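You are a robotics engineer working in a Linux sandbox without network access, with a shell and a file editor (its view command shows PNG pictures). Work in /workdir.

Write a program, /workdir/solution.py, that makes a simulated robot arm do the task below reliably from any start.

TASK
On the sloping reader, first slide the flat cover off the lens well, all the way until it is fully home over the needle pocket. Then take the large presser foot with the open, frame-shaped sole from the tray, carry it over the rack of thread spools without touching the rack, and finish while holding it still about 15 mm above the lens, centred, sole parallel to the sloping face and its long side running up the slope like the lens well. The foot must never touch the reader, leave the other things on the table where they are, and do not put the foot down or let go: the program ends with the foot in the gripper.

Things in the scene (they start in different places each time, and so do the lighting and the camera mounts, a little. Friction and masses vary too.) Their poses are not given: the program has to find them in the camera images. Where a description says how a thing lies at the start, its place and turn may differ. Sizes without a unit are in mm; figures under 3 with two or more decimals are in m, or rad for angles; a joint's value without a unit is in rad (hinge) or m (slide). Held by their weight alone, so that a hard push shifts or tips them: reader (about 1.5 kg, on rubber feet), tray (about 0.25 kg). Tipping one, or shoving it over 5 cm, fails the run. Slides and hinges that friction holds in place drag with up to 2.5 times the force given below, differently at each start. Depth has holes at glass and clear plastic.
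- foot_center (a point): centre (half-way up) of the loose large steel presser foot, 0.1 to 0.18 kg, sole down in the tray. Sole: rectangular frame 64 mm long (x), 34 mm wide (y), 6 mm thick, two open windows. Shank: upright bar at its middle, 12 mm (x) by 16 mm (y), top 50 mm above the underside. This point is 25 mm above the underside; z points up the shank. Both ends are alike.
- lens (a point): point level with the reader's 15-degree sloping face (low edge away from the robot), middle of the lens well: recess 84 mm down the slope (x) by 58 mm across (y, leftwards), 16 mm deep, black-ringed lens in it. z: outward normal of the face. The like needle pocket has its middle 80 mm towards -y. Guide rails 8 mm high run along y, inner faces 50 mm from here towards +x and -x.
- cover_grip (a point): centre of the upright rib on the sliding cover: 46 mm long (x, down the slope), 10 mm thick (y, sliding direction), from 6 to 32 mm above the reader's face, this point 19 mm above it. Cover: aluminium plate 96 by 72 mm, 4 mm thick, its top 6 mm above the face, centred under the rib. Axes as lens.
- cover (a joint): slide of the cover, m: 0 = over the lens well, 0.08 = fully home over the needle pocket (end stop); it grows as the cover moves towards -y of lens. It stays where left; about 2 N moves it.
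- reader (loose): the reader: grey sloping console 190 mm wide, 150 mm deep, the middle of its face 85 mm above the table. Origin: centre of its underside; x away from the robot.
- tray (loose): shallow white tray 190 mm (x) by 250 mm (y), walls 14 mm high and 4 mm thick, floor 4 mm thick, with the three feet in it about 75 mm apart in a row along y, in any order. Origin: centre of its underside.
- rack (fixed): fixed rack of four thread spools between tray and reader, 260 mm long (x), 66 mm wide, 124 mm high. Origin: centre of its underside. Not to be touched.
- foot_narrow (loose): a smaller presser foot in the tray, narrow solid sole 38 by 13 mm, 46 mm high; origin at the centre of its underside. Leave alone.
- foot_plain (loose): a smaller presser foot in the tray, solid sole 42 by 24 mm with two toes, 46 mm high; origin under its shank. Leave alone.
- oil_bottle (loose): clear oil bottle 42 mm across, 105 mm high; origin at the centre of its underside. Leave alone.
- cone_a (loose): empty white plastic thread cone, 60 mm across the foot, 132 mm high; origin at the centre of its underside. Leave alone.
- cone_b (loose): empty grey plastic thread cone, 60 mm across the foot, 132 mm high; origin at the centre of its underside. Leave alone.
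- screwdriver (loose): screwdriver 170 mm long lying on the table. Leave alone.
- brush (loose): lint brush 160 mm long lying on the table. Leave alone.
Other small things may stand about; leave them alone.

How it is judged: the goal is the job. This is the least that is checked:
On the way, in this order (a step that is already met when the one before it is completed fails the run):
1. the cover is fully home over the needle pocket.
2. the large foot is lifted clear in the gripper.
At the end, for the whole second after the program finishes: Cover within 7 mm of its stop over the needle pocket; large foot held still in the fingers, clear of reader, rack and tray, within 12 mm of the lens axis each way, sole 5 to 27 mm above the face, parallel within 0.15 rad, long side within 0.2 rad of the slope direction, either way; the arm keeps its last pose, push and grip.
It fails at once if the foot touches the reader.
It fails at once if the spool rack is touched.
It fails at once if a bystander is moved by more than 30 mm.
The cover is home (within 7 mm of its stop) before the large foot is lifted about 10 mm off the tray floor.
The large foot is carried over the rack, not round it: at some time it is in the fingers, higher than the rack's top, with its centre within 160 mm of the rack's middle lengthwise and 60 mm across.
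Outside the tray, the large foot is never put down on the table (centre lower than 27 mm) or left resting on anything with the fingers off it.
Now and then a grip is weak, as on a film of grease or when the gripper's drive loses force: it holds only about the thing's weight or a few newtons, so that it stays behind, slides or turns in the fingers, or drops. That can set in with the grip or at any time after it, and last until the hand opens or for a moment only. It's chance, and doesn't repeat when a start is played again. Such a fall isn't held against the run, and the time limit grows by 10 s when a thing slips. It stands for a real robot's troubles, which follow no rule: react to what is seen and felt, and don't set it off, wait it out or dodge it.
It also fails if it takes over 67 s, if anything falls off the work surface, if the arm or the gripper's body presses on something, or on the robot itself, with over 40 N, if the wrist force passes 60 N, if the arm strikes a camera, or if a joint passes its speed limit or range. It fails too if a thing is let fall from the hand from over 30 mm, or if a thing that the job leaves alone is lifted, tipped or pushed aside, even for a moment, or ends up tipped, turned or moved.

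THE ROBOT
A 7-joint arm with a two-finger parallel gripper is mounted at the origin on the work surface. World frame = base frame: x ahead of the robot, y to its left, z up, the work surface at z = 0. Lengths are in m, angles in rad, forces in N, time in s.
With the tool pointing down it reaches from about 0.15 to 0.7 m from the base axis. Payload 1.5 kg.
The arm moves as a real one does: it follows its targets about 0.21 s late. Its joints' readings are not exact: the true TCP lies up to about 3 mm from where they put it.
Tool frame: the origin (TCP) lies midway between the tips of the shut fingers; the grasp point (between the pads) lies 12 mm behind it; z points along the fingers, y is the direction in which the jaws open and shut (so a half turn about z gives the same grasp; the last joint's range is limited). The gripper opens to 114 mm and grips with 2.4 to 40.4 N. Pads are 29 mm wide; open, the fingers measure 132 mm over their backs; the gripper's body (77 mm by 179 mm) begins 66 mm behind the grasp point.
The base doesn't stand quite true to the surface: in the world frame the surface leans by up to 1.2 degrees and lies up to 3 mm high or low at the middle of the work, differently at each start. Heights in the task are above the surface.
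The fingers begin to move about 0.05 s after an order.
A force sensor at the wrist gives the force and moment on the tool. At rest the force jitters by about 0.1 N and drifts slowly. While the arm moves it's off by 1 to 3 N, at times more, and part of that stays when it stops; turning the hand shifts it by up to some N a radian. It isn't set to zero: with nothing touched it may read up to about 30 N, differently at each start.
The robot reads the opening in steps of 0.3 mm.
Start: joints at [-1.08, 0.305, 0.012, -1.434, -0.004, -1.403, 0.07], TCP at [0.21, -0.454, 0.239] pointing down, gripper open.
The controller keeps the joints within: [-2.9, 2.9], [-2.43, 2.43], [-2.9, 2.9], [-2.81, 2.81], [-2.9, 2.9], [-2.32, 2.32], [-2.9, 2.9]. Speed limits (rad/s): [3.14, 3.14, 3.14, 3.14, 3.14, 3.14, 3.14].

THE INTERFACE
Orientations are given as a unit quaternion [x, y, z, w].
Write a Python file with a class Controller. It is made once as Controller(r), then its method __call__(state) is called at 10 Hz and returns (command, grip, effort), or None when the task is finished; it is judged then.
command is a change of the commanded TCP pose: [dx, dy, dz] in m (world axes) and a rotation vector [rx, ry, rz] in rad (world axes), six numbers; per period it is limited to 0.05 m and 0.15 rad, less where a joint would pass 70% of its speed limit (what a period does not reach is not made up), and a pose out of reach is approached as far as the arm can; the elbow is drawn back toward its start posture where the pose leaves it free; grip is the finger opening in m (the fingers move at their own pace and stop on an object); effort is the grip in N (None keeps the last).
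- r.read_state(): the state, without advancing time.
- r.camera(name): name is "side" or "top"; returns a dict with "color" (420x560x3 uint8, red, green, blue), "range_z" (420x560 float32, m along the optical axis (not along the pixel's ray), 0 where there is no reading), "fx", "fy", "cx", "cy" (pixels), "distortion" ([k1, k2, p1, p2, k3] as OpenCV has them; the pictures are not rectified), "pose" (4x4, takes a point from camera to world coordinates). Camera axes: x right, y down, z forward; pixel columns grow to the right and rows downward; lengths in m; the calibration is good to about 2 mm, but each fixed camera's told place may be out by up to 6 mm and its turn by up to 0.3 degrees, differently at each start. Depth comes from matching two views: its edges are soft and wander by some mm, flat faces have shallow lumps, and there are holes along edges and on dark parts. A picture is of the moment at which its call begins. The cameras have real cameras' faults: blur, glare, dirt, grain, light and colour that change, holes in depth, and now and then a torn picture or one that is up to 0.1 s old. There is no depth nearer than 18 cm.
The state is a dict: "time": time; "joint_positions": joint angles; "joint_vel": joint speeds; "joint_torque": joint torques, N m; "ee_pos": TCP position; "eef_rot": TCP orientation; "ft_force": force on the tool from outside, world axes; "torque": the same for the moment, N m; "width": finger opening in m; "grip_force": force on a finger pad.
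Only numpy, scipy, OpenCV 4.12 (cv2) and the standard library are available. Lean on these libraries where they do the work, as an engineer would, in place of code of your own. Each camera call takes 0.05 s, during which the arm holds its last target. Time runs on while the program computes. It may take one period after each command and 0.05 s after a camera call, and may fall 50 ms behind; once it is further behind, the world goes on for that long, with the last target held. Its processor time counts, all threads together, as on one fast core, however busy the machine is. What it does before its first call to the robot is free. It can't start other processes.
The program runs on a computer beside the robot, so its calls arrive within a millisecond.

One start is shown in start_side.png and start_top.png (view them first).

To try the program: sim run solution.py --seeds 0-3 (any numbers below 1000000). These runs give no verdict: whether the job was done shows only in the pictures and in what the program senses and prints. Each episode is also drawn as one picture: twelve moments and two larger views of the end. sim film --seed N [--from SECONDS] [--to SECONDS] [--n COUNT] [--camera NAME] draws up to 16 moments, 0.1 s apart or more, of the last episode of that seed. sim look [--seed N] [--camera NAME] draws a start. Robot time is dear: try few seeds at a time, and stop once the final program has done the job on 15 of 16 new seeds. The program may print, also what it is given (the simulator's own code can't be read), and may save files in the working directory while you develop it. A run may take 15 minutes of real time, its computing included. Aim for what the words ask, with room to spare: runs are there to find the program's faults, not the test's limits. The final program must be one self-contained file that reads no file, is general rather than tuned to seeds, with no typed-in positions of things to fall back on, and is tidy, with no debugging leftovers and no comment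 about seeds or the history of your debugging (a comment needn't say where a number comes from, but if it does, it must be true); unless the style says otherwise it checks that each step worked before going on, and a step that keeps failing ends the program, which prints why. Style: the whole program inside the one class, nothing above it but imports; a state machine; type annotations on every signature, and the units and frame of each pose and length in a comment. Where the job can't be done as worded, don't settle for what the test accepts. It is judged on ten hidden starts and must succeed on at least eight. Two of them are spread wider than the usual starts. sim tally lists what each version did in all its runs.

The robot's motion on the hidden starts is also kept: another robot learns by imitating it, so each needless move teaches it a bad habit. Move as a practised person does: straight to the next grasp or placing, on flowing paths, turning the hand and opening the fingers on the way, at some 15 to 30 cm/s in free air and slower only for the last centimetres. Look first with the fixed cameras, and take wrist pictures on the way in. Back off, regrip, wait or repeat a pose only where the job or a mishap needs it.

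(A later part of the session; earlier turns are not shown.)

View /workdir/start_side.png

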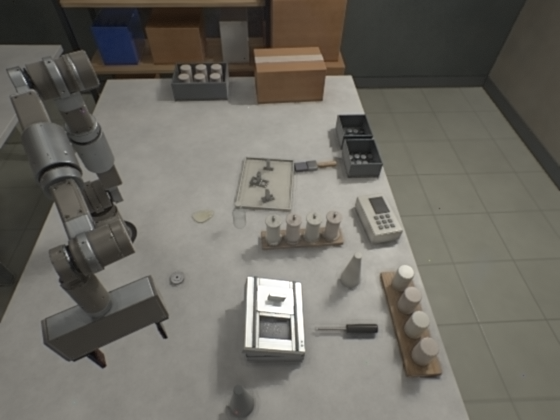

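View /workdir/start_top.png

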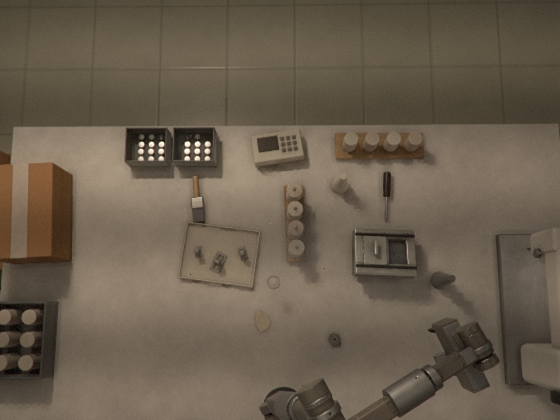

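```bash
cd /workdir && sed -n 238,505p solution.py
```

```bash
cd /workdir && python3 dev/log.py 29 | sed -n 50,300p
```

View /workdir/pics/film_58_29.png

```text
    def _start_reach(self, start: np.ndarray) -> str:
        """Plans the way from a tool pose to the foot, turning the hand on the way."""
        grasp = self._choose_grasp()
        if grasp is None:
            print("Stopped: there is no room for the gripper around the foot.")
            return "failed"
        self.grasp, self.opening = grasp, self.JAW_GAP
        speed = self.CAREFUL if self.foot is self.origin else self.CAREFUL / 2  # a fallen foot may lie askew
        self._plan(start, self._ascent(start, self.TRAVEL) + [
            (self._raised(grasp, self.TRAVEL), self.CRUISE), (self._backed(grasp, 0.045), self.CRUISE), (grasp, speed)])
        return "reach_foot"

    def _start_carry(self) -> str:
        """Plans the way up, over the rack and down to the lens."""
        # The jaws square the foot up and centre it between them; otherwise it stays where it stood.
        # Their width tells which way round the shank is.
        along, _, below = self._into(self.tool, self.foot[:3, 3])
        turn = np.pi / 2 if self.now["width"] < 0.014 else 0.0
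        self.held = self._pose([along, 0, below], Rotation.from_euler("ZX", [turn, np.pi]).as_matrix())
        goal = self._final_pose(self.grasp, self.held)
        height = self.TRAVEL + below
        legs = self._ascent(self.trail[-1], height)
        start, over = self._raised(self.trail[-1], height), self._raised(self._backed(goal, 0.07), height)
        share = (start[1, 3] - self.rack[1]) / (start[1, 3] - over[1, 3])
        if 0 < share < 1:
            turns = Rotation.from_matrix([start[:3, :3], over[:3, :3]])
            crossing = self._pose(start[:3, 3] + share * (over - start)[:3, 3], Slerp([0, 1], turns)(share).as_matrix())
            if abs(crossing[0, 3] - self.rack[0]) > 0.10:
                crossing[0, 3] = np.clip(crossing[0, 3], self.rack[0] - 0.10, self.rack[0] + 0.10)
                legs.append((crossing, self.CRUISE))
        legs += [(over, self.CRUISE), (self._backed(goal, 0.045), self.CRUISE), (goal, self.CAREFUL)]
        self._plan(self.trail[-1], legs)
        self.sightings, self.nudge = [], np.zeros(3)
        return "carry"

    def _start_withdraw(self, why: str) -> str:
        """After a mishap: opens, rises and draws in toward the base, so that both cameras can see."""
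        self.giving_up = self._retry(why) is not None
        start = self.trail[-1]
        if start[2, 3] < self.tool[2, 3] + 0.005:  # on its way down: take the pressure off at once
            start = self._pose(self.tool[:3, 3] + [0, 0, 0.012], start[:3, :3])
        bearing = np.arctan2(start[1, 3], start[0, 3])
        inward = self._pose([0.25 * np.cos(bearing), 0.25 * np.sin(bearing), 0.23], self._upright(bearing))
        self._plan(start, self._ascent(start, self.TRAVEL) + [(inward, self.CRUISE)])
        self.opening = self.JAW_GAP
        return "withdraw"

    def _retry(self, why: str) -> str | None:
        """Counts a failure; returns the state "failed" once it has happened too often."""
        self.tries[why] = self.tries.get(why, 0) + 1
        if self.tries[why] < self.TRIES:
            print(f"Trying again: {why}.")
            return None
        print(f"Stopped after {self.TRIES} tries: {why}.")
        return "failed"

    def _waited(self, seconds: float) -> bool:
        return self.now["time"] - self.busy >= seconds

    def _arrived(self, tolerance: float) -> bool:
        return not self.path and np.linalg.norm(self.trail[-1][:3, 3] - self.tool[:3, 3]) < tolerance

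    def _holding(self) -> bool:
        """Whether the jaws stand at the shank's thickness, which is 0.012 or 0.016."""
        return 0.009 < self.now["width"] < 0.020

    def _is_home(self, rib_y: float) -> bool:
        return rib_y < self.HOME_Y + 0.004

    # ------------------------------------------------------------------ motion

    def _trim(self) -> np.ndarray:
        """A small addition to the command (m, rad; world axes) that removes steady tracking error."""
        trim = np.zeros(6)
        points = np.array([pose[:3, 3] for pose in self.trail])
        chord = points[-1] - points[0]
        across = np.eye(3) - np.outer(chord, chord) / (chord @ chord + 1e-12)
        straight = np.abs((points - points[0]) @ across).max() < 0.001
        free = self.state in ("reach_foot", "carry", "lower") or (self.state == "push_cover" and not self.stroke)
        if straight and free:
            error = self._between(self.tool, self.trail[-3])
            trim[:3] = 0.1 * np.clip(across @ error[:3], -0.006, 0.006)
            if np.linalg.norm(self._between(self.trail[0], self.trail[-1])[3:]) < 0.005:
                trim[3:] = 0.1 * np.clip(error[3:], -0.03, 0.03)
        return trim

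    def _ascent(self, start: np.ndarray, height: float) -> list[tuple[np.ndarray, float]]:
        """The leg straight up from a tool pose to a height above the table, if it is lower than that."""
        low = self._into(self.table, start[:3, 3])[2] < height - 0.005
        return [(self._raised(start, height), self.CRUISE)] if low else []

    def _plan(self, start: np.ndarray, legs: list[tuple[np.ndarray, float]]) -> None:
        """Sets the path through (tool pose, top speed) legs, with rounded corners and ramped speed."""
        poses = [start] + [pose for pose, _ in legs]
        corners = np.array([pose[:3, 3] for pose in poses])
        lengths = np.maximum(np.linalg.norm(np.diff(corners, axis=0), axis=1), 1e-6)
        headings = np.diff(corners, axis=0) / lengths[:, None]
        knots = np.r_[0, np.cumsum(lengths)]
        along = np.linspace(0, knots[-1], 1000)
        points = np.column_stack([np.interp(along, knots, axis) for axis in corners.T])
        for i in range(1, len(legs)):
            radius = min(0.08, 0.65 * lengths[i - 1], 0.65 * lengths[i])
            bulge = np.maximum(radius - abs(along - knots[i]), 0) ** 2 / (4 * radius)
            points += np.outer(bulge, headings[i] - headings[i - 1])
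        slerp = Slerp(knots, Rotation.from_matrix([pose[:3, :3] for pose in poses]))
        turns = slerp(along)

        steps = np.linalg.norm(np.diff(points, axis=0), axis=1) + 1e-9
        angles = (turns[1:] * turns[:-1].inv()).magnitude() + 1e-12
        limit = np.array([speed for _, speed in legs])[np.searchsorted(knots, along[1:-1]) - 1]
        square = np.r_[0, np.minimum(limit, self.SPIN * (steps / angles)[1:]), 0] ** 2
        ramp = 2 * self.ACCELERATION * np.r_[0, np.cumsum(steps)]
        square = np.minimum(np.minimum.accumulate(square - ramp) + ramp,
                            np.minimum.accumulate((square + ramp)[::-1])[::-1] - ramp)
        speed = np.sqrt(np.maximum(square, 1e-12))
        times = np.r_[0, np.cumsum(2 * steps / (speed[1:] + speed[:-1]))]
        ticks = np.linspace(0, times[-1], int(np.ceil(times[-1] / self.PERIOD)) + 1)[1:]
        places = np.column_stack([np.interp(ticks, times, axis) for axis in points.T])
        self.path = [self._pose(*pair) for pair in zip(places, slerp(np.interp(ticks, times, along)).as_matrix())]

    def _choose_grasp(self) -> np.ndarray | None:
        """The grasp of the shank that needs least turning, within the last joint's range and clear of tall things.

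        Jaws along the sole are much preferred: they leave the sole in the side camera's view, and
        gravity cannot swing the foot between the pads when the hand tilts to the slope.
        """
        options = []
        for quarter in range(4):
            yaw = self._yaw(self.foot) + quarter * np.pi / 2
            grasp = self._pose(self._out(self.foot, [0, 0, self.SHANK_TIP]), self._upright(yaw))
            tools = (self.trail[-1], grasp, self._final_pose(grasp, np.linalg.inv(grasp) @ self.foot))
            yaws = np.array([self._yaw(tool) for tool in tools])
            x, y, _ = self._into(grasp, self.tall).T
            blocked = ((abs(x) < 0.045) & (abs(y) < 0.10)).sum() > 3  # the housing's outline, tool frame
            if not blocked and self._wrist_allows(grasp) and abs(np.diff(yaws)).max() < 3.0:
                # The bracket on the tool's -x side is better turned away from the side camera.
                cost = abs(np.diff(yaws)).sum() + (0.0 if quarter % 2 else 10.0) + (0.9 if yaws[2] > 0 else 0.0)
                options.append((cost, grasp))
        return min(options, key=lambda option: option[0])[1] if options else None

    def _final_pose(self, grasp: np.ndarray, held: np.ndarray) -> np.ndarray:
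        """Tool pose with the foot over the lens, whichever end up the slope turns the hand less."""
        lens = self.face @ self._pose([0, self.LENS_Y, self.HOVER])
        poses = [lens @ np.diag([sign, sign, 1, 1]) @ np.linalg.inv(held) for sign in (1, -1)]
        return min(filter(self._wrist_allows, poses), key=lambda pose: abs(self._yaw(pose) - self._yaw(grasp)))

    def _wrist_allows(self, tool: np.ndarray) -> bool:
        """Whether the last joint, about the TCP's bearing less the tool's yaw, keeps well within its range."""
        return abs(np.arctan2(tool[1, 3], tool[0, 3]) - self._yaw(tool)) < 2.6

    def _upright(self, yaw: float) -> np.ndarray:
        """Tool orientation square to the table, with the tool's x at this yaw."""
        return self.table[:3, :3] @ Rotation.from_euler("ZX", [yaw, np.pi]).as_matrix()

    def _raised(self, pose: np.ndarray, height: float) -> np.ndarray:
        """The pose moved along the table's normal to a height above the table."""
        rise = height - self._into(self.table, pose[:3, 3])[2]
        return self._pose(pose[:3, 3] + rise * self.table[:3, 2], pose[:3, :3])

    def _backed(self, tool: np.ndarray, distance: float) -> np.ndarray:
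        """The tool pose drawn back along the fingers."""
        return tool @ self._pose([0, 0, -distance])

    # ------------------------------------------------------------------ cameras

    def _view(self, name: str, count: int) -> dict:
        """Several pictures merged: log brightness, and a world point (or NaN) for each pixel."""
        shots = [self.r.camera(name) for _ in range(count)]
        first = shots[0]
        matrix = np.array([[first["fx"], 0, first["cx"]], [0, first["fy"], first["cy"]], [0, 0, 1]])
        distortion = np.asarray(first["distortion"], float)
        if name not in self.rays:
            rows, columns = first["range_z"].shape
            pixels = np.dstack(np.meshgrid(np.arange(columns), np.arange(rows))).astype(np.float32)
            flat = cv2.undistortPoints(pixels.reshape(-1, 1, 2), matrix, distortion)
            self.rays[name] = np.dstack([flat.reshape(rows, columns, 2), np.ones((rows, columns), np.float32)])
        grey = np.mean([cv2.cvtColor(shot["color"], cv2.COLOR_RGB2GRAY) for shot in shots], axis=0, dtype=np.float32)
        depths = np.array([shot["range_z"] for shot in shots])
        seen = (depths > 0).sum(axis=0, dtype=np.float32)
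        depth = np.where(seen > 0, depths.sum(axis=0) / np.maximum(seen, 1), np.nan)
        pose = self.mount[name] @ first["pose"]
        return {"name": name, "matrix": matrix, "distortion": distortion, "pose": pose, "shade": np.log(grey + 8),
                "depth": depth, "points": self._out(pose, self.rays[name] * depth[..., None])}

    def _remount(self, view: dict, change: np.ndarray) -> None:
        """Corrects a camera's pose, for this view and later ones, by a motion in the world frame."""
        self.mount[view["name"]] = change @ self.mount[view["name"]]
        view["pose"] = change @ view["pose"]
        view["points"] = self._out(change, view["points"])

    def _project(self, view: dict, points: np.ndarray) -> np.ndarray:
        """Pixels (column, row) of world points."""
        local = self._into(view["pose"], points).reshape(-1, 3)
        return cv2.projectPoints(local, np.zeros(3), np.zeros(3), view["matrix"], view["distortion"])[0].reshape(-1, 2)

    def _calibrate(self, side: dict, top: dict) -> None:
        """Brings both cameras to one table plane, and that into line with the arm's own readings."""
        tables = [self._fit_table(view) for view in (side, top)]
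        self.table = self._pose(tables[0][:3, 3] - self._housing_error(side), self._mean_turn(tables))
        for view, table in zip((side, top), tables):
            self._remount(view, self.table @ np.linalg.inv(table))

    def _fit_table(self, view: dict) -> np.ndarray:
        """The table frame as this camera sees it."""
        points = view["points"][::2, ::2].reshape(-1, 3)
        points = points[self._in_reach(points) & (abs(points[:, 2]) < 0.035)]
        middle = np.array([0.45, 0.0])  # m, world x and y: middle of the arm's reach
        design = np.c_[points[:, :2] - middle, np.ones(len(points))]
        keep = np.ones(len(points), bool)
        for band in (0.012, 0.008, 0.006, 0.006):
            plane = np.linalg.lstsq(design[keep], points[keep, 2], rcond=None)[0]
            keep = abs(design @ plane - points[:, 2]) < band
        return self._pose([*middle, plane[2]], Rotation.from_rotvec([plane[1], -plane[0], 0]).as_matrix())

    def _housing_error(self, view: dict) -> np.ndarray:
        """How far (m, world axes) the camera sees the gripper's housing from where the arm puts it."""
        half, back = 0.020, -0.1835  # m, tool frame: the housing's broad faces (x) and its back (z)
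        x, y, z = self._into(self.tool, view["points"].reshape(-1, 3)).T
        facing = np.sign(self._into(self.tool, view["pose"][:3, 3])[0])
        flank = (abs(x - facing * half) < 0.015) & (abs(y) < 0.11) & (abs(z - back - 0.04) < 0.025)
        lid = (abs(x) < 0.011) & (abs(abs(y) - 0.055) < 0.02) & (abs(z - back) < 0.015)
        if min(flank.sum(), lid.sum()) < 50:
            return np.zeros(3)
        front = np.median(x[flank])
        ends = np.percentile(y[flank & (abs(x - front) < 0.004)], [1, 99])
        return self.tool[:3, :3] @ [front - facing * half, ends.mean(), np.median(z[lid]) - back]

    # ------------------------------------------------------------------ finding things

    def _find_reader(self, top: dict) -> np.ndarray | None:
        """Rough face pose: the largest patch in reach at the height of the face."""
        points = self._into(self.table, top["points"])
        mask = (abs(points[..., 2] - self.FACE_HEIGHT - 0.01) < 0.04) & self._in_reach(top["points"])
        labels, count = ndimage.label(ndimage.binary_opening(mask, iterations=2))
        if count == 0:
            return None
        patch = points[labels == 1 + np.argmax(np.bincount(labels.ravel())[1:])]
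        centre, size, angle = cv2.minAreaRect(patch[:, :2].astype(np.float32))
        if abs(min(size) - 0.15) > 0.03 or abs(max(size) - 0.19) > 0.04:
            return None
        yaw = np.radians((angle + (90 if size[0] < size[1] else 0)) % 180 - 90)
        return self.table @ self._pose([*centre, self.FACE_HEIGHT], Rotation.from_euler("ZY", [yaw, self.SLOPE]).as_matrix())

    def _fit_reader(self, view: dict, rough: np.ndarray) -> np.ndarray:
        """Face pose from the rails and the open recess; the cover and what is near it are left out."""
        rib = round(1000 * np.nan_to_num(self._find_rib([view], rough)))  # mm, face frame
        model = np.vstack([self.READER, (-44, 44, rib - 46, rib + 46, 0, 6, self.HIDDEN)])
        return self._align([(view, model)], rough, np.radians([-3, -1.5, 0, 1.5, 3]), 8, small=False)[0]

    def _find_rib(self, views: list[dict], face: np.ndarray) -> float:
        """The rib's y in the face frame, or NaN."""
        x, y, z = self._into(face, np.vstack([view["points"].reshape(-1, 3) for view in views])).T
        rib = (abs(x) < 0.03) & (abs(y) < 0.07) & (z > 0.016) & (z < 0.045)
        return float(np.average(y[rib], weights=z[rib] - 0.016)) if rib.sum() > 10 else np.nan

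    def _find_feet(self, top: dict, side: dict) -> list[tuple[float, np.ndarray]]:
        """Things with an upright shank as (evidence of the frame-shaped sole, foot pose), likeliest first."""
        z = self._into(self.table, top["points"])[..., 2].astype(np.float32)
        weight = cv2.GaussianBlur(np.isfinite(z).astype(np.float32), (0, 0), 1.3)
        height = cv2.GaussianBlur(np.nan_to_num(z), (0, 0), 1.3) / np.maximum(weight, 1e-3)
        window = np.ones((13, 13), np.uint8)
        ground = cv2.morphologyEx(height, cv2.MORPH_OPEN, window)
        peaks = (height == cv2.dilate(height, window)) & (height - ground > 0.013) & (height < 0.06) & (abs(ground) < 0.02)
        tall = self._into(self.table, side["points"].reshape(-1, 3))
        tall = tall[tall[:, 2] > 0.031]
        camera = np.linalg.inv(self.table) @ top["pose"]
        found = []
        for ray in self.rays["top"][peaks] @ camera[:3, :3].T:
```

```text
 5.87 reach_foot [ 388.4 -206.7  175.8] [ 0.8 84.6 -2.2]  6.1 [-2.4  1.6 -0.3] w40.1 g0.0 v0.96 q7 -0.01
 5.97 reach_foot [ 388.4 -182.0  175.6] [ 1.1 85.7 -2.5]  5.8 [-2.0  1.4  0.6] w40.1 g0.0 v0.96 q7 0.09
 6.07 reach_foot [ 389.6 -155.5  175.2] [ 0.3 85.1 -2.5]  5.9 [-2.5  2.7  0.5] w40.1 g0.0 v0.99 q7 0.19
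 6.17 reach_foot [ 390.5 -129.2  174.7] [-0.3 84.7 -2.5]  5.9 [-2.0  2.4 -0.4] w40.1 g0.0 v1.02 q7 0.29
 6.27 reach_foot [ 391.2 -103.3  174.2] [-0.6 84.6 -2.5]  5.9 [-2.3  1.8 -0.8] w40.1 g0.0 v1.04 q7 0.40
 6.37 reach_foot [391.9 -77.3 173.6] [-0.9 84.5 -2.4]  5.9 [-1.0  1.0  0.2] w40.1 g0.0 v1.05 q7 0.50
 6.47 reach_foot [392.4 -51.3 173.0] [-1.2 84.4 -2.3]  5.9 [-1.3  0.7 -0.8] w40.1 g0.0 v1.06 q7 0.61
 6.57 reach_foot [392.9 -25.5 172.5] [-1.3 84.4 -2.2]  5.8 [-1.3  1.7 -0.1] w40.1 g0.0 v1.07 q7 0.71
 6.67 reach_foot [393.3  -0.2 171.9] [-1.3 84.9 -2.1]  5.7 [-1.5  2.3 -0.5] w40.1 g0.0 v1.07 q7 0.82
 6.77 reach_foot [ 393.4   24.8  171.8] [-1.1 85.8 -2.5]  5.6 [-1.3  1.3 -0.7] w40.1 g0.0 v1.05 q7 0.93
 6.87 reach_foot [ 392.1   50.7  170.9] [ 0.6 85.8 -2.1]  5.6 [-0.9  2.1 -0.7] w40.1 g0.0 v1.06 q7 1.03
 6.97 reach_foot [ 391.7   76.1  170.3] [ 1.3 86.2 -2.0]  5.6 [-0.6  1.6  0.9] w40.1 g0.0 v1.05 q7 1.14
 7.07 reach_foot [ 392.5  101.9  169.9] [ 0.9 86.2 -2.0]  5.6 [-1.0  1.1  0.7] w40.1 g0.0 v1.03 q7 1.24
 7.17 reach_foot [ 393.2  127.7  169.4] [ 0.6 86.3 -2.0]  5.6 [-0.0  1.1  0.0] w40.1 g0.0 v1.01 q7 1.35
 7.27 reach_foot [ 393.9  153.5  168.9] [ 0.1 86.4 -2.1]  5.6 [-0.7  0.9  0.5] w40.1 g0.0 v0.99 q7 1.45
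 7.37 reach_foot [ 394.7  179.3  168.5] [-0.3 86.0 -5.5]  5.9 [ 0.3  1.6  0.0] w40.1 g0.0 v0.97 q7 1.54
 7.47 reach_foot [ 395.4  205.2  167.9] [ -0.7  82.5 -17.5]  6.6 [ 0.5  0.9 -0.6] w40.1 g0.0 v0.95 q7 1.64
 7.57 reach_foot [ 396.2  231.1  166.0] [ -1.4  70.2 -37.4]  4.5 [ 1.0  1.4  0.2] w40.1 g0.0 v0.94 q7 1.73
 7.67 reach_foot [ 397.2  255.9  159.8] [ -2.4  49.4 -55.8]  2.0 [-1.0  0.0  0.7] w40.1 g0.0 v0.83 q7 1.83
 7.77 reach_foot [ 396.8  277.4  146.6] [ -2.1  27.7 -62.7]  0.6 [-0.5 -0.7  0.8] w40.1 g0.0 v0.55 q7 1.90
 7.87 reach_foot [ 395.8  295.3  128.8] [ -1.1   9.6 -59.6]  0.5 [ 0.1  1.1  0.6] w40.1 g0.0 v0.56 q7 1.94
 7.97 reach_foot [ 396.1  302.4  108.7] [ -1.4   2.2 -48.8]  0.6 [ 0.0 -0.8 -0.4] w40.1 g0.0 v0.46 q7 1.96
 8.07 reach_foot [ 396.6  304.0   90.3] [ -2.0   0.5 -37.3]  0.8 [ 0.9  1.0 -0.1] w40.1 g0.0 v0.39 q7 1.97
 8.17 reach_foot [ 397.5  303.4   75.9] [ -2.9   1.0 -29.9]  1.0 [ 0.4  0.0 -0.4] w40.1 g0.0 v0.31 q7 1.97
 8.27 reach_foot [ 397.8  301.0   64.8] [ -3.2   3.2 -25.8]  1.1 [ 0.7 -1.0  0.1] w40.1 g0.0 v0.18 q7 1.97
 8.37 reach_foot [ 394.3  301.6   55.2] [  0.2   2.6 -23.1]  0.6 [-0.3 -0.4  0.4] w40.1 g0.0 v0.19 q7 1.97
 8.47 withdraw   [ 393.4  303.0   48.0] [  0.0   0.0  14.6]  0.2 [-1.8 -2.3  9.3] w40.1 g4.5 v0.16 q7 1.97
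 8.57 withdraw   [ 393.9  305.1   40.6] [-0.5 -1.9 29.8]  0.3 [ 0.5  0.6 -1.5] w40.1 g0.1 v0.22 q7 1.96
 8.67 withdraw   [ 389.0  303.8   42.7] [ 4.5 -0.3 40.8]  0.6 [-0.0  0.2 -1.4] w40.1 g0.1 v0.35 q7 1.96
 8.77 withdraw   [ 386.3  302.6   53.4] [  7.2   1.1  48.3]  1.0 [ 0.0 -0.5 -0.4] w40.1 g0.0 v0.23 q7 1.95
 8.87 withdraw   [ 389.3  303.8   66.6] [ 1.9 -1.5 57.5]  0.5 [ 0.2 -0.4  0.0] w40.1 g0.0 v0.23 q7 1.94
 8.97 withdraw   [ 389.8  304.0   81.7] [-3.9 -5.5 60.5]  0.4 [ 0.9 -0.2 -0.7] w40.1 g0.0 v0.40 q7 1.94
 9.07 withdraw   [ 388.9  304.0   99.7] [ -9.1 -10.1  54.3]  0.8 [-0.4  0.0 -0.4] w40.1 g0.0 v0.44 q7 1.93
 9.17 withdraw   [ 386.5  302.2  118.7] [-13.4 -13.5  44.1]  6.8 [ 0.0  0.3 -0.1] w40.1 g0.0 v0.39 q7 1.92
 9.27 withdraw   [ 382.0  299.1  135.1] [-16.9 -16.5  35.3] 12.4 [ 0.7  0.0  0.3] w40.1 g0.0 v0.32 q7 1.91
 9.37 withdraw   [ 376.3  294.9  148.3] [-20.6 -19.5  28.3] 15.9 [ 0.3  0.7 -0.8] w40.1 g0.0 v0.67 q7 1.86
 9.47 withdraw   [ 371.6  291.2  159.9] [-26.5 -24.1  21.6] 17.6 [ 0.2  0.2  0.8] w40.1 g0.0 v0.90 q7 1.78
 9.57 withdraw   [ 363.3  285.1  168.2] [-29.8 -27.1  17.3] 18.3 [-0.3  1.3  0.2] w40.1 g0.0 v1.00 q7 1.69
 9.67 withdraw   [ 353.9  278.0  174.9] [-32.2 -29.1  14.5] 18.6 [-0.3 -0.1  0.3] w40.1 g0.0 v1.05 q7 1.58
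 9.77 withdraw   [ 343.4  269.9  180.2] [-33.5 -30.2  13.0] 18.6 [-0.7  1.8  0.4] w40.1 g0.0 v1.09 q7 1.48
 9.87 withdraw   [ 332.2  261.2  184.8] [-34.0 -30.7  12.2] 18.6 [-2.0  2.2  1.4] w40.1 g0.0 v1.11 q7 1.37
 9.97 withdraw   [ 320.8  252.3  189.1] [-34.3 -30.9  11.9] 18.4 [-2.0  2.3 -0.4] w40.1 g0.0 v1.12 q7 1.26
10.07 withdraw   [ 309.4  242.8  193.1] [-34.6 -30.5  11.7] 18.3 [-1.9  1.5  0.8] w40.1 g0.0 v1.13 q7 1.14
10.17 withdraw   [ 298.2  232.7  197.1] [-35.2 -29.6  11.5] 18.5 [-1.9  3.4 -0.7] w40.1 g0.0 v1.09 q7 1.03
10.27 withdraw   [ 286.5  223.3  201.1] [-35.2 -29.4  11.4] 18.6 [-2.6  2.0 -0.4] w40.1 g0.0 v1.09 q7 0.92
10.37 withdraw   [ 274.8  214.2  205.1] [-35.3 -29.4  11.3] 18.5 [-5.0  1.9 -0.5] w40.1 g0.0 v1.07 q7 0.82
10.47 withdraw   [ 262.9  205.1  209.0] [-35.2 -29.5  11.3] 18.5 [-3.0  1.5 -0.7] w40.1 g0.0 v1.06 q7 0.71
10.57 withdraw   [ 251.1  196.0  212.9] [-35.1 -29.5  11.2] 18.5 [-5.8  1.3  0.1] w40.1 g0.0 v1.05 q7 0.60
10.67 withdraw   [ 239.3  186.9  216.9] [-33.2 -28.2  10.5] 17.6 [-5.6  1.0 -0.3] w40.1 g0.0 v1.03 q7 0.50
10.77 withdraw   [ 227.4  177.9  220.8] [-27.4 -23.8   8.6] 14.6 [-6.7  0.3  0.4] w40.1 g0.0 v0.98 q7 0.40
10.87 withdraw   [ 216.1  169.4  224.4] [-18.0 -16.9   5.6] 10.0 [-6.1 -0.2 -0.7] w40.1 g0.0 v0.83 q7 0.31
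10.97 withdraw   [ 205.6  161.3  227.2] [-7.5 -8.8  2.8]  5.4 [-7.4 -0.3  0.2] w40.1 g0.0 v0.59 q7 0.23
11.07 survey     [ 199.8  157.4  229.0] [-1.8 -4.9  1.0]  2.3 [-6.2  0.2 -0.5] w40.1 g0.0 v0.33 q7 0.19
11.17 reach_foot [ 196.6  155.8  229.6] [ 3.5 -1.6 -0.3]  0.3 [-6.9  0.6  0.3] w40.1 g0.0 v0.12 q7 0.17
11.99 reach_foot [ 194.8  153.2  228.5] [11.2  5.7 -1.2]  4.2 [-6.7  0.3  0.2] w40.1 g0.0 v0.04 q7 0.16
12.09 reach_foot [ 194.9  152.9  228.4] [21.0 14.0 -4.4]  8.8 [-6.5  0.2  0.4] w40.1 g0.0 v0.16 q7 0.17
12.19 reach_foot [ 195.5  153.1  226.4] [32.4 23.4 -6.4] 13.4 [-7.4 -0.6  1.0] w40.1 g0.0 v0.38 q7 0.19
12.29 reach_foot [ 202.1  157.8  224.3] [37.7 28.3 -8.4] 16.3 [-6.9  0.1 -0.1] w40.1 g0.0 v0.64 q7 0.24
12.39 reach_foot [ 211.4  164.7  221.6] [40.4 31.0 -9.8] 17.8 [-6.0  0.0 -0.6] w40.1 g0.0 v0.83 q7 0.32
12.49 reach_foot [ 222.2  173.3  218.4] [ 41.5  32.0 -10.6] 18.5 [-6.3  1.4  0.9] w40.1 g0.0 v0.94 q7 0.41
12.59 reach_foot [ 234.3  183.0  215.0] [ 41.4  31.9 -11.2] 18.8 [-5.6  1.7 -1.6] w40.1 g0.0 v1.00 q7 0.50
12.69 reach_foot [ 246.9  193.2  211.4] [ 40.8  31.3 -11.7] 18.8 [-4.9  1.3 -0.4] w40.1 g0.0 v1.04 q7 0.61
12.79 reach_foot [ 259.0  202.5  207.7] [ 40.6  31.6 -12.0] 18.6 [-3.9  1.9 -0.5] w40.1 g0.0 v1.06 q7 0.71
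12.89 reach_foot [ 271.5  211.5  203.9] [ 40.1  32.3 -12.3] 18.4 [-2.9  0.6 -0.6] w40.1 g0.0 v1.07 q7 0.82
12.99 reach_foot [ 283.4  221.3  200.1] [ 40.2  32.0 -12.5] 18.5 [-5.0  2.0 -1.0] w40.1 g0.0 v1.04 q7 0.92
13.09 reach_foot [ 295.3  231.3  196.3] [ 40.3  31.6 -12.7] 18.5 [-2.9  1.1  0.3] w40.1 g0.0 v1.06 q7 1.03
13.19 reach_foot [ 307.5  240.6  192.4] [ 39.4  31.5 -13.4] 18.4 [-3.2  1.8 -1.0] w40.1 g0.0 v1.04 q7 1.13
13.29 reach_foot [ 319.9  249.8  188.4] [ 37.1  30.4 -15.4] 18.3 [-2.3  1.2  0.2] w40.1 g0.0 v1.03 q7 1.24
13.39 reach_foot [ 331.7  259.5  184.3] [ 33.9  27.5 -18.5] 18.4 [-1.8  2.0 -0.3] w40.1 g0.0 v1.03 q7 1.34
13.49 reach_foot [ 341.9  269.8  179.3] [ 31.0  22.9 -22.2] 18.6 [-1.0  0.8  0.1] w40.1 g0.0 v1.04 q7 1.44
13.59 reach_foot [ 352.0  277.6  173.2] [ 27.1  20.1 -27.0] 15.1 [-1.6  1.3 -0.4] w40.1 g0.0 v1.03 q7 1.54
13.69 reach_foot [ 360.9  284.1  165.9] [ 24.0  17.9 -36.5]  9.0 [-0.3  0.6  0.5] w40.1 g0.0 v0.92 q7 1.64
13.79 reach_foot [ 368.4  290.2  156.8] [ 19.6  14.0 -50.0]  4.4 [-0.4  0.3  0.8] w40.1 g0.0 v0.59 q7 1.72
13.89 reach_foot [ 375.2  295.5  144.5] [ 13.1   8.5 -57.4]  1.8 [-0.2 -0.6  0.9] w40.1 g0.0 v0.31 q7 1.76
13.99 reach_foot [ 381.6  301.0  129.1] [  6.6   2.8 -56.4]  0.6 [ 0.7  0.8  0.7] w40.1 g0.0 v0.51 q7 1.78
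14.09 reach_foot [ 384.7  304.1  110.5] [  3.5  -0.5 -47.0]  0.3 [ 0.7  0.6 -0.2] w40.1 g0.0 v0.44 q7 1.79
14.19 reach_foot [ 385.6  305.2   92.9] [  2.5  -1.7 -33.9]  0.2 [-0.2  0.2 -0.3] w40.1 g0.0 v0.38 q7 1.79
14.29 reach_foot [ 386.0  305.1   79.1] [  2.1  -1.7 -23.5]  0.3 [ 0.2  1.3 -0.3] w40.1 g0.0 v0.28 q7 1.79
14.39 reach_foot [ 385.9  305.0   69.4] [  2.2  -1.6 -17.2]  0.3 [ 0.1  0.6 -0.2] w40.1 g0.0 v0.19 q7 1.79
14.49 reach_foot [ 386.1  304.3   63.0] [  2.0  -1.0 -14.2]  0.3 [-0.1  0.6 -0.5] w40.1 g0.0 v0.13 q7 1.79
14.59 reach_foot [ 386.1  303.9   58.2] [  2.0  -0.6 -12.9]  0.3 [-0.5  1.0 -0.6] w40.1 g0.0 v0.10 q7 1.79
14.69 reach_foot [ 386.2  303.6   54.2] [  1.9  -0.4 -12.2]  0.3 [ 0.0  0.1  0.6] w40.1 g0.0 v0.09 q7 1.78
14.79 reach_foot [ 386.3  303.3   50.4] [  1.7  -0.1 -11.9]  0.3 [-0.1  0.3  0.1] w40.1 g0.0 v0.09 q7 1.78
14.89 reach_foot [ 386.6  303.2   46.9] [  1.5  -0.1 -11.8]  0.2 [-0.1  0.4  0.1] w40.1 g0.0 v0.08 q7 1.78
14.99 reach_foot [ 386.6  303.0   43.3] [  1.4  -0.0 -11.7]  0.2 [-0.2  0.5  0.3] w40.1 g0.1 v0.09 q7 1.78
15.09 reach_foot [ 386.7  302.8   39.8] [  1.3   0.1 -11.6]  0.2 [ 0.1  0.2  0.2] w40.1 g0.0 v0.08 q7 1.78
15.19 reach_foot [ 386.8  302.7   36.3] [  1.2   0.2 -11.5]  0.2 [ 0.2  0.2  0.0] w40.1 g0.0 v0.09 q7 1.78
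15.29 reach_foot [ 387.0  302.5   32.9] [  1.0   0.3 -11.5]  0.2 [ 0.3  0.2  0.1] w40.1 g0.0 v0.09 q7 1.78
15.39 reach_foot [ 387.2  302.4   29.5] [  0.8   0.4 -11.5]  0.2 [-0.1  0.3 -0.0] w40.1 g0.0 v0.09 q7 1.78
15.49 reach_foot [ 387.4  302.3   26.1] [  0.6   0.4 -10.4]  0.1 [ 0.0  0.4 -0.1] w40.1 g0.0 v0.09 q7 1.78
15.59 reach_foot [ 387.6  302.2   22.7] [ 0.4  0.5 -7.0]  0.1 [-0.3  0.2  0.0] w40.1 g0.0 v0.08 q7 1.78
15.69 reach_foot [ 387.7  302.0   19.8] [ 0.3  0.6 -4.1]  0.1 [-0.1  0.2 -0.1] w40.1 g0.0 v0.06 q7 1.78
15.79 grip_foot  [ 387.8  302.0   18.1] [ 0.2  0.7 -2.4]  0.1 [ 0.4  0.4 -0.2] w40.1 g0.0 v0.03 q7 1.78
15.89 grip_foot  [ 388.0  302.1   17.4] [-0.0  0.6 -1.7]  0.0 [ 0.0  0.4 -0.1] w37.5 g0.1 v0.05 q7 1.78
15.99 grip_foot  [ 388.1  302.4   17.3] [-0.1  0.3 -1.6]  0.0 [ 0.3  0.6  0.3] w27.6 g0.1 v0.01 q7 1.78
16.09 grip_foot  [ 388.0  302.7   17.1] [ 0.0  0.0 -1.4]  0.0 [ 0.2  0.6  0.0] w16.8 g0.1 v0.02 q7 1.78
16.19 carry      [ 387.9  302.7   17.1] [ 0.1  0.1  1.3]  0.0 [-0.1  0.1  1.4] w11.8 g35.0 v0.01 q7 1.78
16.29 carry      [ 387.9  302.7   17.1] [ 0.1  0.2  9.3]  0.0 [ 0.1  0.1  1.3] w11.8 g35.0 v0.00 q7 1.79
16.39 carry      [ 387.8  302.7   17.1] [  0.3   0.5  22.6]  0.1 [ 0.6  0.8  0.6] w11.8 g6.6 v0.04 q7 1.79
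16.49 carry      [ 384.8  300.5   18.1] [  3.4   3.0  40.2]  0.6 [-0.1  0.7 -1.3] w11.8 g5.1 v0.20 q7 1.79
16.59 carry      [ 384.0  299.9   26.2] [  4.2   4.1  56.1]  0.8 [-0.3  0.7 -0.9] w11.8 g5.0 v0.30 q7 1.79
16.69 carry      [ 384.5  300.2   40.6] [  3.8   4.2  67.2]  0.8 [-1.5  0.2 -1.3] w11.8 g5.0 v0.38 q7 1.79
16.79 withdraw   [ 386.3  301.6   59.3] [  2.0   2.7  51.3]  0.5 [-0.4  0.1 -0.1] w3.6 g0.0 v0.43 q7 1.79
16.89 withdraw   [ 388.3  303.6   81.2] [  0.0   0.9  37.5]  0.1 [-0.1  0.8  1.6] w3.6 g0.0 v0.47 q7 1.79
16.99 withdraw   [ 388.9  304.2   97.3] [-0.6  0.5 34.8]  0.0 [-0.2  0.8  1.3] w13.5 g0.0 v0.31 q7 1.79
17.09 withdraw   [ 388.4  304.3  108.1] [-3.0 -1.6 41.4]  0.0 [-0.1  0.7  0.1] w24.7 g0.0 v0.27 q7 1.79
17.19 withdraw   [ 388.3  304.7  119.5] [-8.7 -6.5 41.8]  1.7 [ 0.5 -0.2  0.2] w35.9 g0.0 v0.30 q7 1.79
17.29 withdraw   [ 387.4  304.3  133.3] [-15.9 -12.3  36.1]  7.9 [ 1.1  0.9 -0.0] w39.5 g0.0 v0.32 q7 1.79
17.39 withdraw   [ 384.3  302.2  147.2] [-23.4 -18.6  27.8] 13.3 [ 0.5  0.7 -0.2] w39.8 g0.0 v0.30 q7 1.78
17.49 withdraw   [ 379.1  298.6  159.8] [-30.4 -24.5  19.2] 16.5 [ 0.1  0.1  0.1] w40.1 g0.0 v0.66 q7 1.73
17.59 withdraw   [ 372.6  293.7  169.6] [-36.0 -29.2  13.4] 18.1 [-0.5  0.5  0.2] w40.1 g0.0 v0.87 q7 1.65
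17.69 withdraw   [ 362.6  285.8  176.2] [-38.1 -30.9  11.0] 18.7 [-0.7  1.6  0.4] w40.1 g0.0 v0.97 q7 1.56
17.79 withdraw   [ 351.2  276.9  181.4] [-38.9 -31.6   9.9] 19.0 [-1.5  1.1 -0.2] w40.1 g0.0 v1.03 q7 1.46
17.89 withdraw   [ 339.4  267.6  186.0] [-39.3 -31.8   9.3] 19.0 [-0.8  1.1 -0.7] w40.1 g0.0 v1.07 q7 1.35
17.99 withdraw   [ 327.4  258.0  190.3] [-39.4 -31.9   9.1] 18.9 [-2.2  2.1  0.4] w40.1 g0.0 v1.09 q7 1.25
18.09 withdraw   [ 315.6  248.2  194.6] [-39.7 -31.6   8.9] 18.7 [-2.9  1.3 -0.4] w40.1 g0.0 v1.11 q7 1.14
18.19 withdraw   [ 304.0  237.9  198.8] [-40.3 -30.9   8.7] 18.8 [-3.9  1.1 -0.5] w40.1 g0.0 v1.07 q7 1.03
18.29 withdraw   [ 292.2  227.8  202.9] [-40.6 -30.4   8.7] 18.9 [-3.3  1.5 -1.8] w40.1 g0.0 v1.06 q7 0.92
18.39 withdraw   [ 280.1  217.9  207.1] [-40.7 -30.0   8.6] 18.9 [-3.8  2.5 -0.6] w40.1 g0.0 v1.06 q7 0.82
18.49 withdraw   [ 267.9  208.4  211.2] [-40.6 -30.1   8.5] 18.9 [-4.2  1.9 -0.6] w40.1 g0.0 v1.04 q7 0.71
18.59 withdraw   [ 255.6  198.9  215.4] [-40.5 -30.2   8.5] 18.9 [-4.2  1.0  1.4] w40.1 g0.0 v1.03 q7 0.61
18.69 withdraw   [ 243.3  189.5  219.5] [-38.3 -28.9   7.8] 18.0 [-5.7  0.9  0.7] w40.1 g0.0 v1.01 q7 0.50
18.79 withdraw   [ 230.8  180.3  223.5] [-32.0 -24.4   5.8] 14.9 [-5.4  0.3 -0.5] w40.1 g0.0 v0.97 q7 0.40
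18.89 withdraw   [ 219.1  171.0  227.3] [-22.3 -16.8   2.7] 10.2 [-6.6  0.3  1.0] w40.1 g0.0 v0.83 q7 0.31
18.99 withdraw   [ 209.1  162.8  230.3] [-12.3  -8.6  -0.3]  5.6 [-7.1  0.0 -0.5] w40.1 g0.0 v0.59 q7 0.24
19.09 survey     [ 203.1  158.3  232.2] [-6.3 -4.1 -2.2]  2.5 [-7.0  0.3  0.2] w40.1 g0.0 v0.34 q7 0.19
19.19 reach_foot [ 200.1  156.5  232.7] [-1.3 -0.6 -3.5]  0.3 [-6.9  0.4  0.2] w40.1 g0.0 v0.13 q7 0.17
20.24 reach_foot [ 197.6  155.2  230.9] [ 7.3  5.5 -3.9]  4.4 [-6.7 -0.1  0.2] w40.1 g0.0 v0.04 q7 0.16
20.34 reach_foot [ 197.7  155.2  230.8] [17.3 13.6 -7.4]  9.3 [-6.6 -0.3  0.4] w40.1 g0.0 v0.16 q7 0.17
20.44 reach_foot [ 198.4  155.9  228.4] [28.2 22.2 -9.2] 14.0 [-7.5 -0.5  0.6] w40.1 g0.0 v0.43 q7 0.20
20.54 reach_foot [ 204.8  160.0  225.7] [ 33.4  27.4 -10.7] 16.7 [-6.5 -0.4  0.2] w40.1 g0.0 v0.65 q7 0.25
20.64 reach_foot [ 213.7  167.3  222.5] [ 36.1  29.4 -11.8] 18.2 [-5.8  0.3 -0.8] w40.1 g0.0 v0.84 q7 0.33
20.74 reach_foot [ 224.1  175.8  219.0] [ 37.3  30.2 -12.4] 18.8 [-5.9 -0.6  0.3] w40.1 g0.0 v0.94 q7 0.41
20.84 reach_foot [ 235.5  185.0  215.1] [ 37.6  30.2 -12.8] 19.1 [-5.4  1.4 -0.6] w40.1 g0.0 v1.00 q7 0.51
20.94 reach_foot [ 247.8  195.0  211.1] [ 36.8  29.5 -13.0] 19.1 [-5.0  1.4  0.3] w40.1 g0.0 v1.03 q7 0.61
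21.04 reach_foot [ 259.7  204.2  207.1] [ 36.6  29.7 -13.2] 18.9 [-4.9  1.7  0.6] w40.1 g0.0 v1.06 q7 0.72
21.14 reach_foot [ 271.8  212.8  203.0] [ 36.1  30.3 -13.3] 18.7 [-4.6  1.5  0.1] w40.1 g0.0 v1.08 q7 0.82
21.24 reach_foot [ 283.3  222.3  198.9] [ 36.2  30.1 -13.4] 18.6 [-4.0  2.4 -0.2] w40.1 g0.0 v1.04 q7 0.93
21.34 reach_foot [ 294.5  232.3  194.7] [ 36.2  29.0 -13.8] 18.7 [-3.6  2.4  0.2] w40.1 g0.0 v1.04 q7 1.04
21.44 reach_foot [ 305.7  242.4  190.5] [ 35.0  26.9 -15.5] 18.8 [-2.7  1.6 -0.0] w40.1 g0.0 v1.04 q7 1.14
21.54 reach_foot [ 316.5  252.8  186.0] [ 32.8  23.3 -18.1] 19.0 [-2.8  1.7  0.4] w40.1 g0.0 v1.04 q7 1.25
21.64 reach_foot [ 327.4  261.3  181.0] [ 29.1  20.5 -21.5] 19.0 [-2.2  1.8 -0.1] w40.1 g0.0 v1.03 q7 1.35
21.74 reach_foot [ 337.8  268.3  175.0] [ 24.9  18.4 -25.5] 16.6 [-1.4  0.3 -0.4] w40.1 g0.0 v1.04 q7 1.45
21.84 reach_foot [ 346.3  275.3  167.8] [ 22.3  15.9 -33.7] 10.5 [-0.5  0.7  0.1] w40.1 g0.0 v0.97 q7 1.56
21.94 reach_foot [ 353.8  281.2  159.3] [ 18.7  12.8 -47.0]  5.3 [-1.4 -0.2  0.2] w40.1 g0.0 v0.69 q7 1.64
22.04 reach_foot [ 360.6  286.5  147.8] [ 12.5   7.6 -56.7]  2.2 [-0.7  1.2 -0.1] w40.1 g0.0 v0.34 q7 1.69
22.14 reach_foot [ 366.5  292.2  133.2] [  6.7   1.7 -57.8]  0.8 [-0.5  0.5  0.9] w40.1 g0.0 v0.46 q7 1.71
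22.24 reach_foot [ 371.2  295.7  114.8] [  1.9  -2.1 -49.9]  0.5 [ 0.4  0.8 -0.8] w40.1 g0.0 v0.43 q7 1.72
22.34 reach_foot [ 372.8  296.3   96.6] [  0.2  -2.7 -36.7]  0.4 [ 0.6  1.1 -0.3] w40.1 g0.0 v0.40 q7 1.73
22.44 reach_foot [ 373.4  296.0   81.7] [ -0.4  -2.6 -25.3]  0.4 [-0.1  0.3  0.2] w40.1 g0.0 v0.31 q7 1.73
22.54 reach_foot [ 373.5  295.9   71.2] [ -0.5  -2.5 -18.3]  0.4 [-0.4  0.0 -0.3] w40.1 g0.0 v0.21 q7 1.73
22.64 reach_foot [ 373.7  295.4   64.2] [ -0.6  -2.1 -14.7]  0.3 [-0.0  0.8 -0.4] w40.1 g0.0 v0.14 q7 1.72
22.74 reach_foot [ 373.8  295.1   59.1] [ -0.7  -1.8 -13.1]  0.3 [-1.1  0.9 -0.1] w40.1 g0.0 v0.11 q7 1.72
22.84 reach_foot [ 373.7  294.7   54.9] [ -0.7  -1.5 -12.4]  0.2 [-0.4  0.5  0.3] w40.1 g0.0 v0.09 q7 1.72
22.94 reach_foot [ 373.6  294.4   51.1] [ -0.6  -1.3 -12.0]  0.2 [ 0.0  0.5 -0.2] w40.1 g0.0 v0.09 q7 1.72
23.04 reach_foot [ 373.5  294.1   47.4] [ -0.6  -1.0 -11.8]  0.2 [-0.3  0.8  0.2] w40.1 g0.0 v0.08 q7 1.72
23.14 reach_foot [ 373.4  293.9   43.9] [ -0.5  -0.9 -11.7]  0.1 [-0.3  0.4  0.0] w40.1 g0.0 v0.08 q7 1.72
23.24 reach_foot [ 373.3  293.7   40.3] [ -0.4  -0.8 -11.6]  0.1 [-0.1  0.8 -0.3] w40.1 g0.0 v0.08 q7 1.72
23.34 reach_foot [ 373.3  293.6   36.8] [ -0.3  -0.7 -11.6]  0.1 [-0.6  0.5  0.5] w40.1 g0.0 v0.09 q7 1.72
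23.44 reach_foot [ 373.3  293.5   33.4] [ -0.3  -0.7 -11.7]  0.1 [-0.7  0.4  0.5] w40.1 g0.1 v0.08 q7 1.72
23.54 reach_foot [ 373.3  293.4   30.0] [ -0.4  -0.6 -11.7]  0.1 [-0.1  0.8  0.4] w40.1 g0.1 v0.09 q7 1.72
23.64 reach_foot [ 373.3  293.3   26.5] [ -0.4  -0.6 -10.6]  0.1 [-0.2  1.0  0.6] w40.1 g0.1 v0.09 q7 1.72
23.74 reach_foot [ 373.3  293.3   23.1] [-0.4 -0.5 -7.2]  0.1 [ 0.5  0.7  0.3] w40.1 g0.2 v0.08 q7 1.72
23.84 reach_foot [ 373.3  293.2   20.2] [-0.4 -0.4 -4.2]  0.1 [ 0.5  1.1  0.3] w40.1 g0.2 v0.05 q7 1.72
23.94 grip_foot  [ 373.0  293.0   18.3] [-0.1 -0.2 -2.4]  0.1 [ 0.1  0.9  0.7] w40.1 g0.2 v0.03 q7 1.72
24.04 grip_foot  [ 373.1  293.0   17.6] [-0.1 -0.3 -1.7]  0.1 [ 0.2  0.9  0.5] w37.5 g0.2 v0.01 q7 1.72
24.14 grip_foot  [ 372.9  292.9   17.2] [ 0.0 -0.2 -1.3]  0.1 [ 0.3  0.7  0.1] w27.6 g0.1 v0.01 q7 1.72
24.24 grip_foot  [ 372.8  292.7   17.0] [ 0.2 -0.0 -1.1]  0.1 [ 0.2  0.9  0.1] w16.8 g0.1 v0.01 q7 1.72
24.34 carry      [ 372.7  292.7   17.0] [ 0.2  0.1  1.6]  0.1 [-0.2  0.7  1.4] w11.8 g35.0 v0.01 q7 1.72
24.44 carry      [ 372.7  292.7   17.0] [ 0.3  0.3  9.4]  0.1 [-0.4  0.5  1.6] w11.8 g35.0 v0.00 q7 1.72
24.54 carry      [ 372.7  292.6   17.0] [  0.3   0.5  22.5]  0.1 [ 0.3  1.2  0.7] w11.8 g35.0 v0.01 q7 1.72
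24.64 carry      [ 369.3  289.8   18.1] [  3.8   3.7  39.8]  0.8 [-0.4  0.5 -2.7] w11.8 g35.0 v0.27 q7 1.72
24.74 carry      [ 368.7  289.0   26.0] [  4.4   4.9  55.4]  1.0 [-1.0 -0.3 -2.5] w11.8 g35.0 v0.19 q7 1.72
24.84 carry      [ 372.5  292.5   40.6] [  0.7   1.9  66.3]  0.2 [ 1.0  0.6 -2.6] w11.8 g35.0 v0.40 q7 1.72
24.94 carry      [ 372.7  292.7   58.7] [ 0.9 -1.0 73.3]  0.2 [ 0.0 -0.5 -2.3] w11.8 g35.0 v0.50 q7 1.72
25.04 carry      [ 373.7  293.4   80.6] [  0.9 -11.5  74.8]  0.1 [-0.8  0.8 -2.0] w11.8 g35.0 v0.55 q7 1.72
25.14 carry      [ 374.1  293.5  104.4] [  2.5 -29.6  68.3]  1.7 [ 0.1  0.9 -1.8] w11.8 g35.0 v0.58 q7 1.72
25.24 carry      [ 373.8  290.6  128.3] [  5.1 -50.3  53.5]  4.6 [ 0.1  0.4 -0.4] w11.8 g35.0 v0.56 q7 1.72
25.34 carry      [ 373.8  282.5  149.7] [  7.6 -67.3  34.8]  6.7 [ 0.1  2.0 -1.0] w11.8 g35.0 v0.50 q7 1.71
25.44 carry      [ 376.5  264.7  165.9] [  7.4 -74.7  19.0]  7.3 [ 0.0  1.5 -0.4] w11.8 g35.0 v0.38 q7 1.69
25.54 carry      [ 379.0  243.0  175.8] [  7.3 -78.3   9.6]  7.4 [-0.7  0.3 -2.2] w11.8 g35.0 v0.32 q7 1.68
25.64 carry      [ 383.9  220.5  182.3] [  4.8 -81.0   3.5]  7.4 [ 0.8  1.6 -0.9] w11.8 g35.0 v0.36 q7 1.66
25.74 carry      [ 386.9  195.3  185.0] [  4.4 -81.1   1.3]  7.3 [ 0.7  0.2 -1.3] w11.8 g35.0 v0.40 q7 1.64
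25.84 carry      [ 390.3  169.0  186.2] [  3.5 -80.0   0.6]  7.2 [-0.8  0.0 -0.6] w11.8 g35.0 v0.41 q7 1.61
25.94 carry      [ 392.9  143.7  186.9] [  3.3 -80.0   0.3]  7.1 [-1.3 -0.5 -2.6] w11.8 g35.0 v0.42 q7 1.59
26.04 carry      [ 395.5  118.4  187.5] [  3.2 -80.0   0.2]  7.1 [ 0.1 -1.1 -1.9] w11.8 g35.0 v0.44 q7 1.56
26.14 carry      [ 397.3   92.8  188.4] [  3.9 -79.7  -0.3]  7.1 [ 1.1 -0.5 -1.7] w11.8 g35.0 v0.46 q7 1.53
26.24 carry      [ 398.0   67.0  188.6] [  5.7 -79.1  -0.0]  7.1 [ 0.6 -2.3 -2.0] w11.8 g35.0 v0.47 q7 1.51
26.34 carry      [ 400.1   41.8  189.1] [  6.0 -79.2   0.0]  7.1 [ 0.9 -0.4 -2.2] w11.8 g35.0 v0.49 q7 1.48
26.44 carry      [ 402.4   16.7  189.4] [  6.2 -79.3   0.1]  7.1 [ 0.5  0.4 -1.5] w11.8 g35.0 v0.51 q7 1.45
26.54 carry      [404.8  -8.5 189.8] [  6.3 -79.4   0.2]  7.1 [-0.0 -0.9 -2.6] w11.8 g35.0 v0.52 q7 1.42
26.64 carry      [407.2 -33.6 190.1] [  6.4 -79.6   0.3]  7.1 [-0.3 -1.4 -1.8] w11.8 g35.0 v0.53 q7 1.39
26.74 carry      [409.6 -58.8 190.5] [  6.4 -79.7   0.5]  7.0 [ 0.6  0.2 -2.3] w11.8 g35.0 v0.54 q7 1.37
26.84 carry      [412.1 -83.9 190.8] [  6.4 -79.9   0.6]  7.0 [-0.4 -2.0 -2.8] w11.8 g35.0 v0.55 q7 1.35
26.94 carry      [ 414.6 -108.8  191.2] [  6.3 -80.2   0.7]  6.9 [ 0.1 -1.5 -2.0] w11.8 g35.0 v0.55 q7 1.33
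27.04 carry      [ 417.2 -133.9  191.5] [  6.1 -79.0   0.8]  6.8 [ 0.1 -1.2 -2.2] w11.8 g35.0 v0.55 q7 1.31
27.14 carry      [ 419.7 -159.2  191.9] [  3.8 -70.8  -5.3]  6.4 [ 0.8 -2.3 -2.1] w11.8 g35.0 v0.55 q7 1.29
27.24 carry      [ 421.5 -184.9  192.4] [ -1.0 -47.5 -18.7]  4.2 [ 0.3 -2.2 -1.6] w11.8 g35.0 v0.52 q7 1.28
27.34 carry      [ 422.3 -207.5  190.3] [ -4.0 -24.7 -24.9]  2.3 [ 1.3 -3.1 -1.3] w11.8 g35.0 v0.41 q7 1.27
27.44 lower      [ 420.5 -221.2  183.8] [ -3.9 -10.9 -25.0]  1.0 [ 0.6 -2.4 -2.7] w11.8 g35.0 v0.24 q7 1.27
27.54 lower      [ 421.1 -228.1  176.3] [ -6.2  -3.8 -24.1]  0.9 [ 1.3 -2.9 -1.8] w11.8 g35.0 v0.14 q7 1.27
27.69 lower      [ 417.8 -230.4  164.8] [ -3.1  -0.5 -19.6]  0.5 [-0.2 -1.7 -2.3] w11.8 g35.0 v0.14 q7 1.27
27.84 lower      [ 415.3 -230.8  156.3] [ -1.2   0.2 -18.0]  0.4 [ 0.2 -2.4 -2.1] w11.8 g35.0 v0.13 q7 1.27
27.99 lower      [ 414.0 -230.3  148.8] [ -1.3  -0.0 -17.2]  0.3 [ 0.3 -2.2 -2.3] w11.8 g35.0 v0.12 q7 1.27
28.14 lower      [ 413.2 -230.0  141.7] [ -2.0  -0.2 -16.5]  0.3 [ 0.3 -2.2 -2.3] w11.8 g35.0 v0.11 q7 1.28
28.29 lower      [ 411.9 -229.8  134.8] [ -1.3  -0.5 -12.2]  0.2 [ 0.3 -2.3 -2.5] w11.8 g35.0 v0.12 q7 1.28
28.44 lower      [ 410.5 -229.7  128.3] [ 0.1 -0.6 -5.7]  0.2 [ 0.2 -1.8 -2.6] w11.8 g35.0 v0.09 q7 1.29
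28.59 lower      [ 409.5 -229.7  124.2] [ 1.1 -0.6 -1.6]  0.2 [ 0.2 -2.1 -2.2] w11.8 g35.0 v0.05 q7 1.29
28.74 lower      [ 409.2 -229.7  122.4] [ 1.4 -0.6  0.2]  0.2 [ 0.3 -2.0 -2.3] w11.8 g35.0 v0.05 q7 1.29
28.89 done       [ 409.1 -229.7  121.4] [ 1.5 -0.6  1.2]  0.1 [ 0.2 -2.1 -2.2] w11.8 g35.0 v0.05 q7 1.29
```

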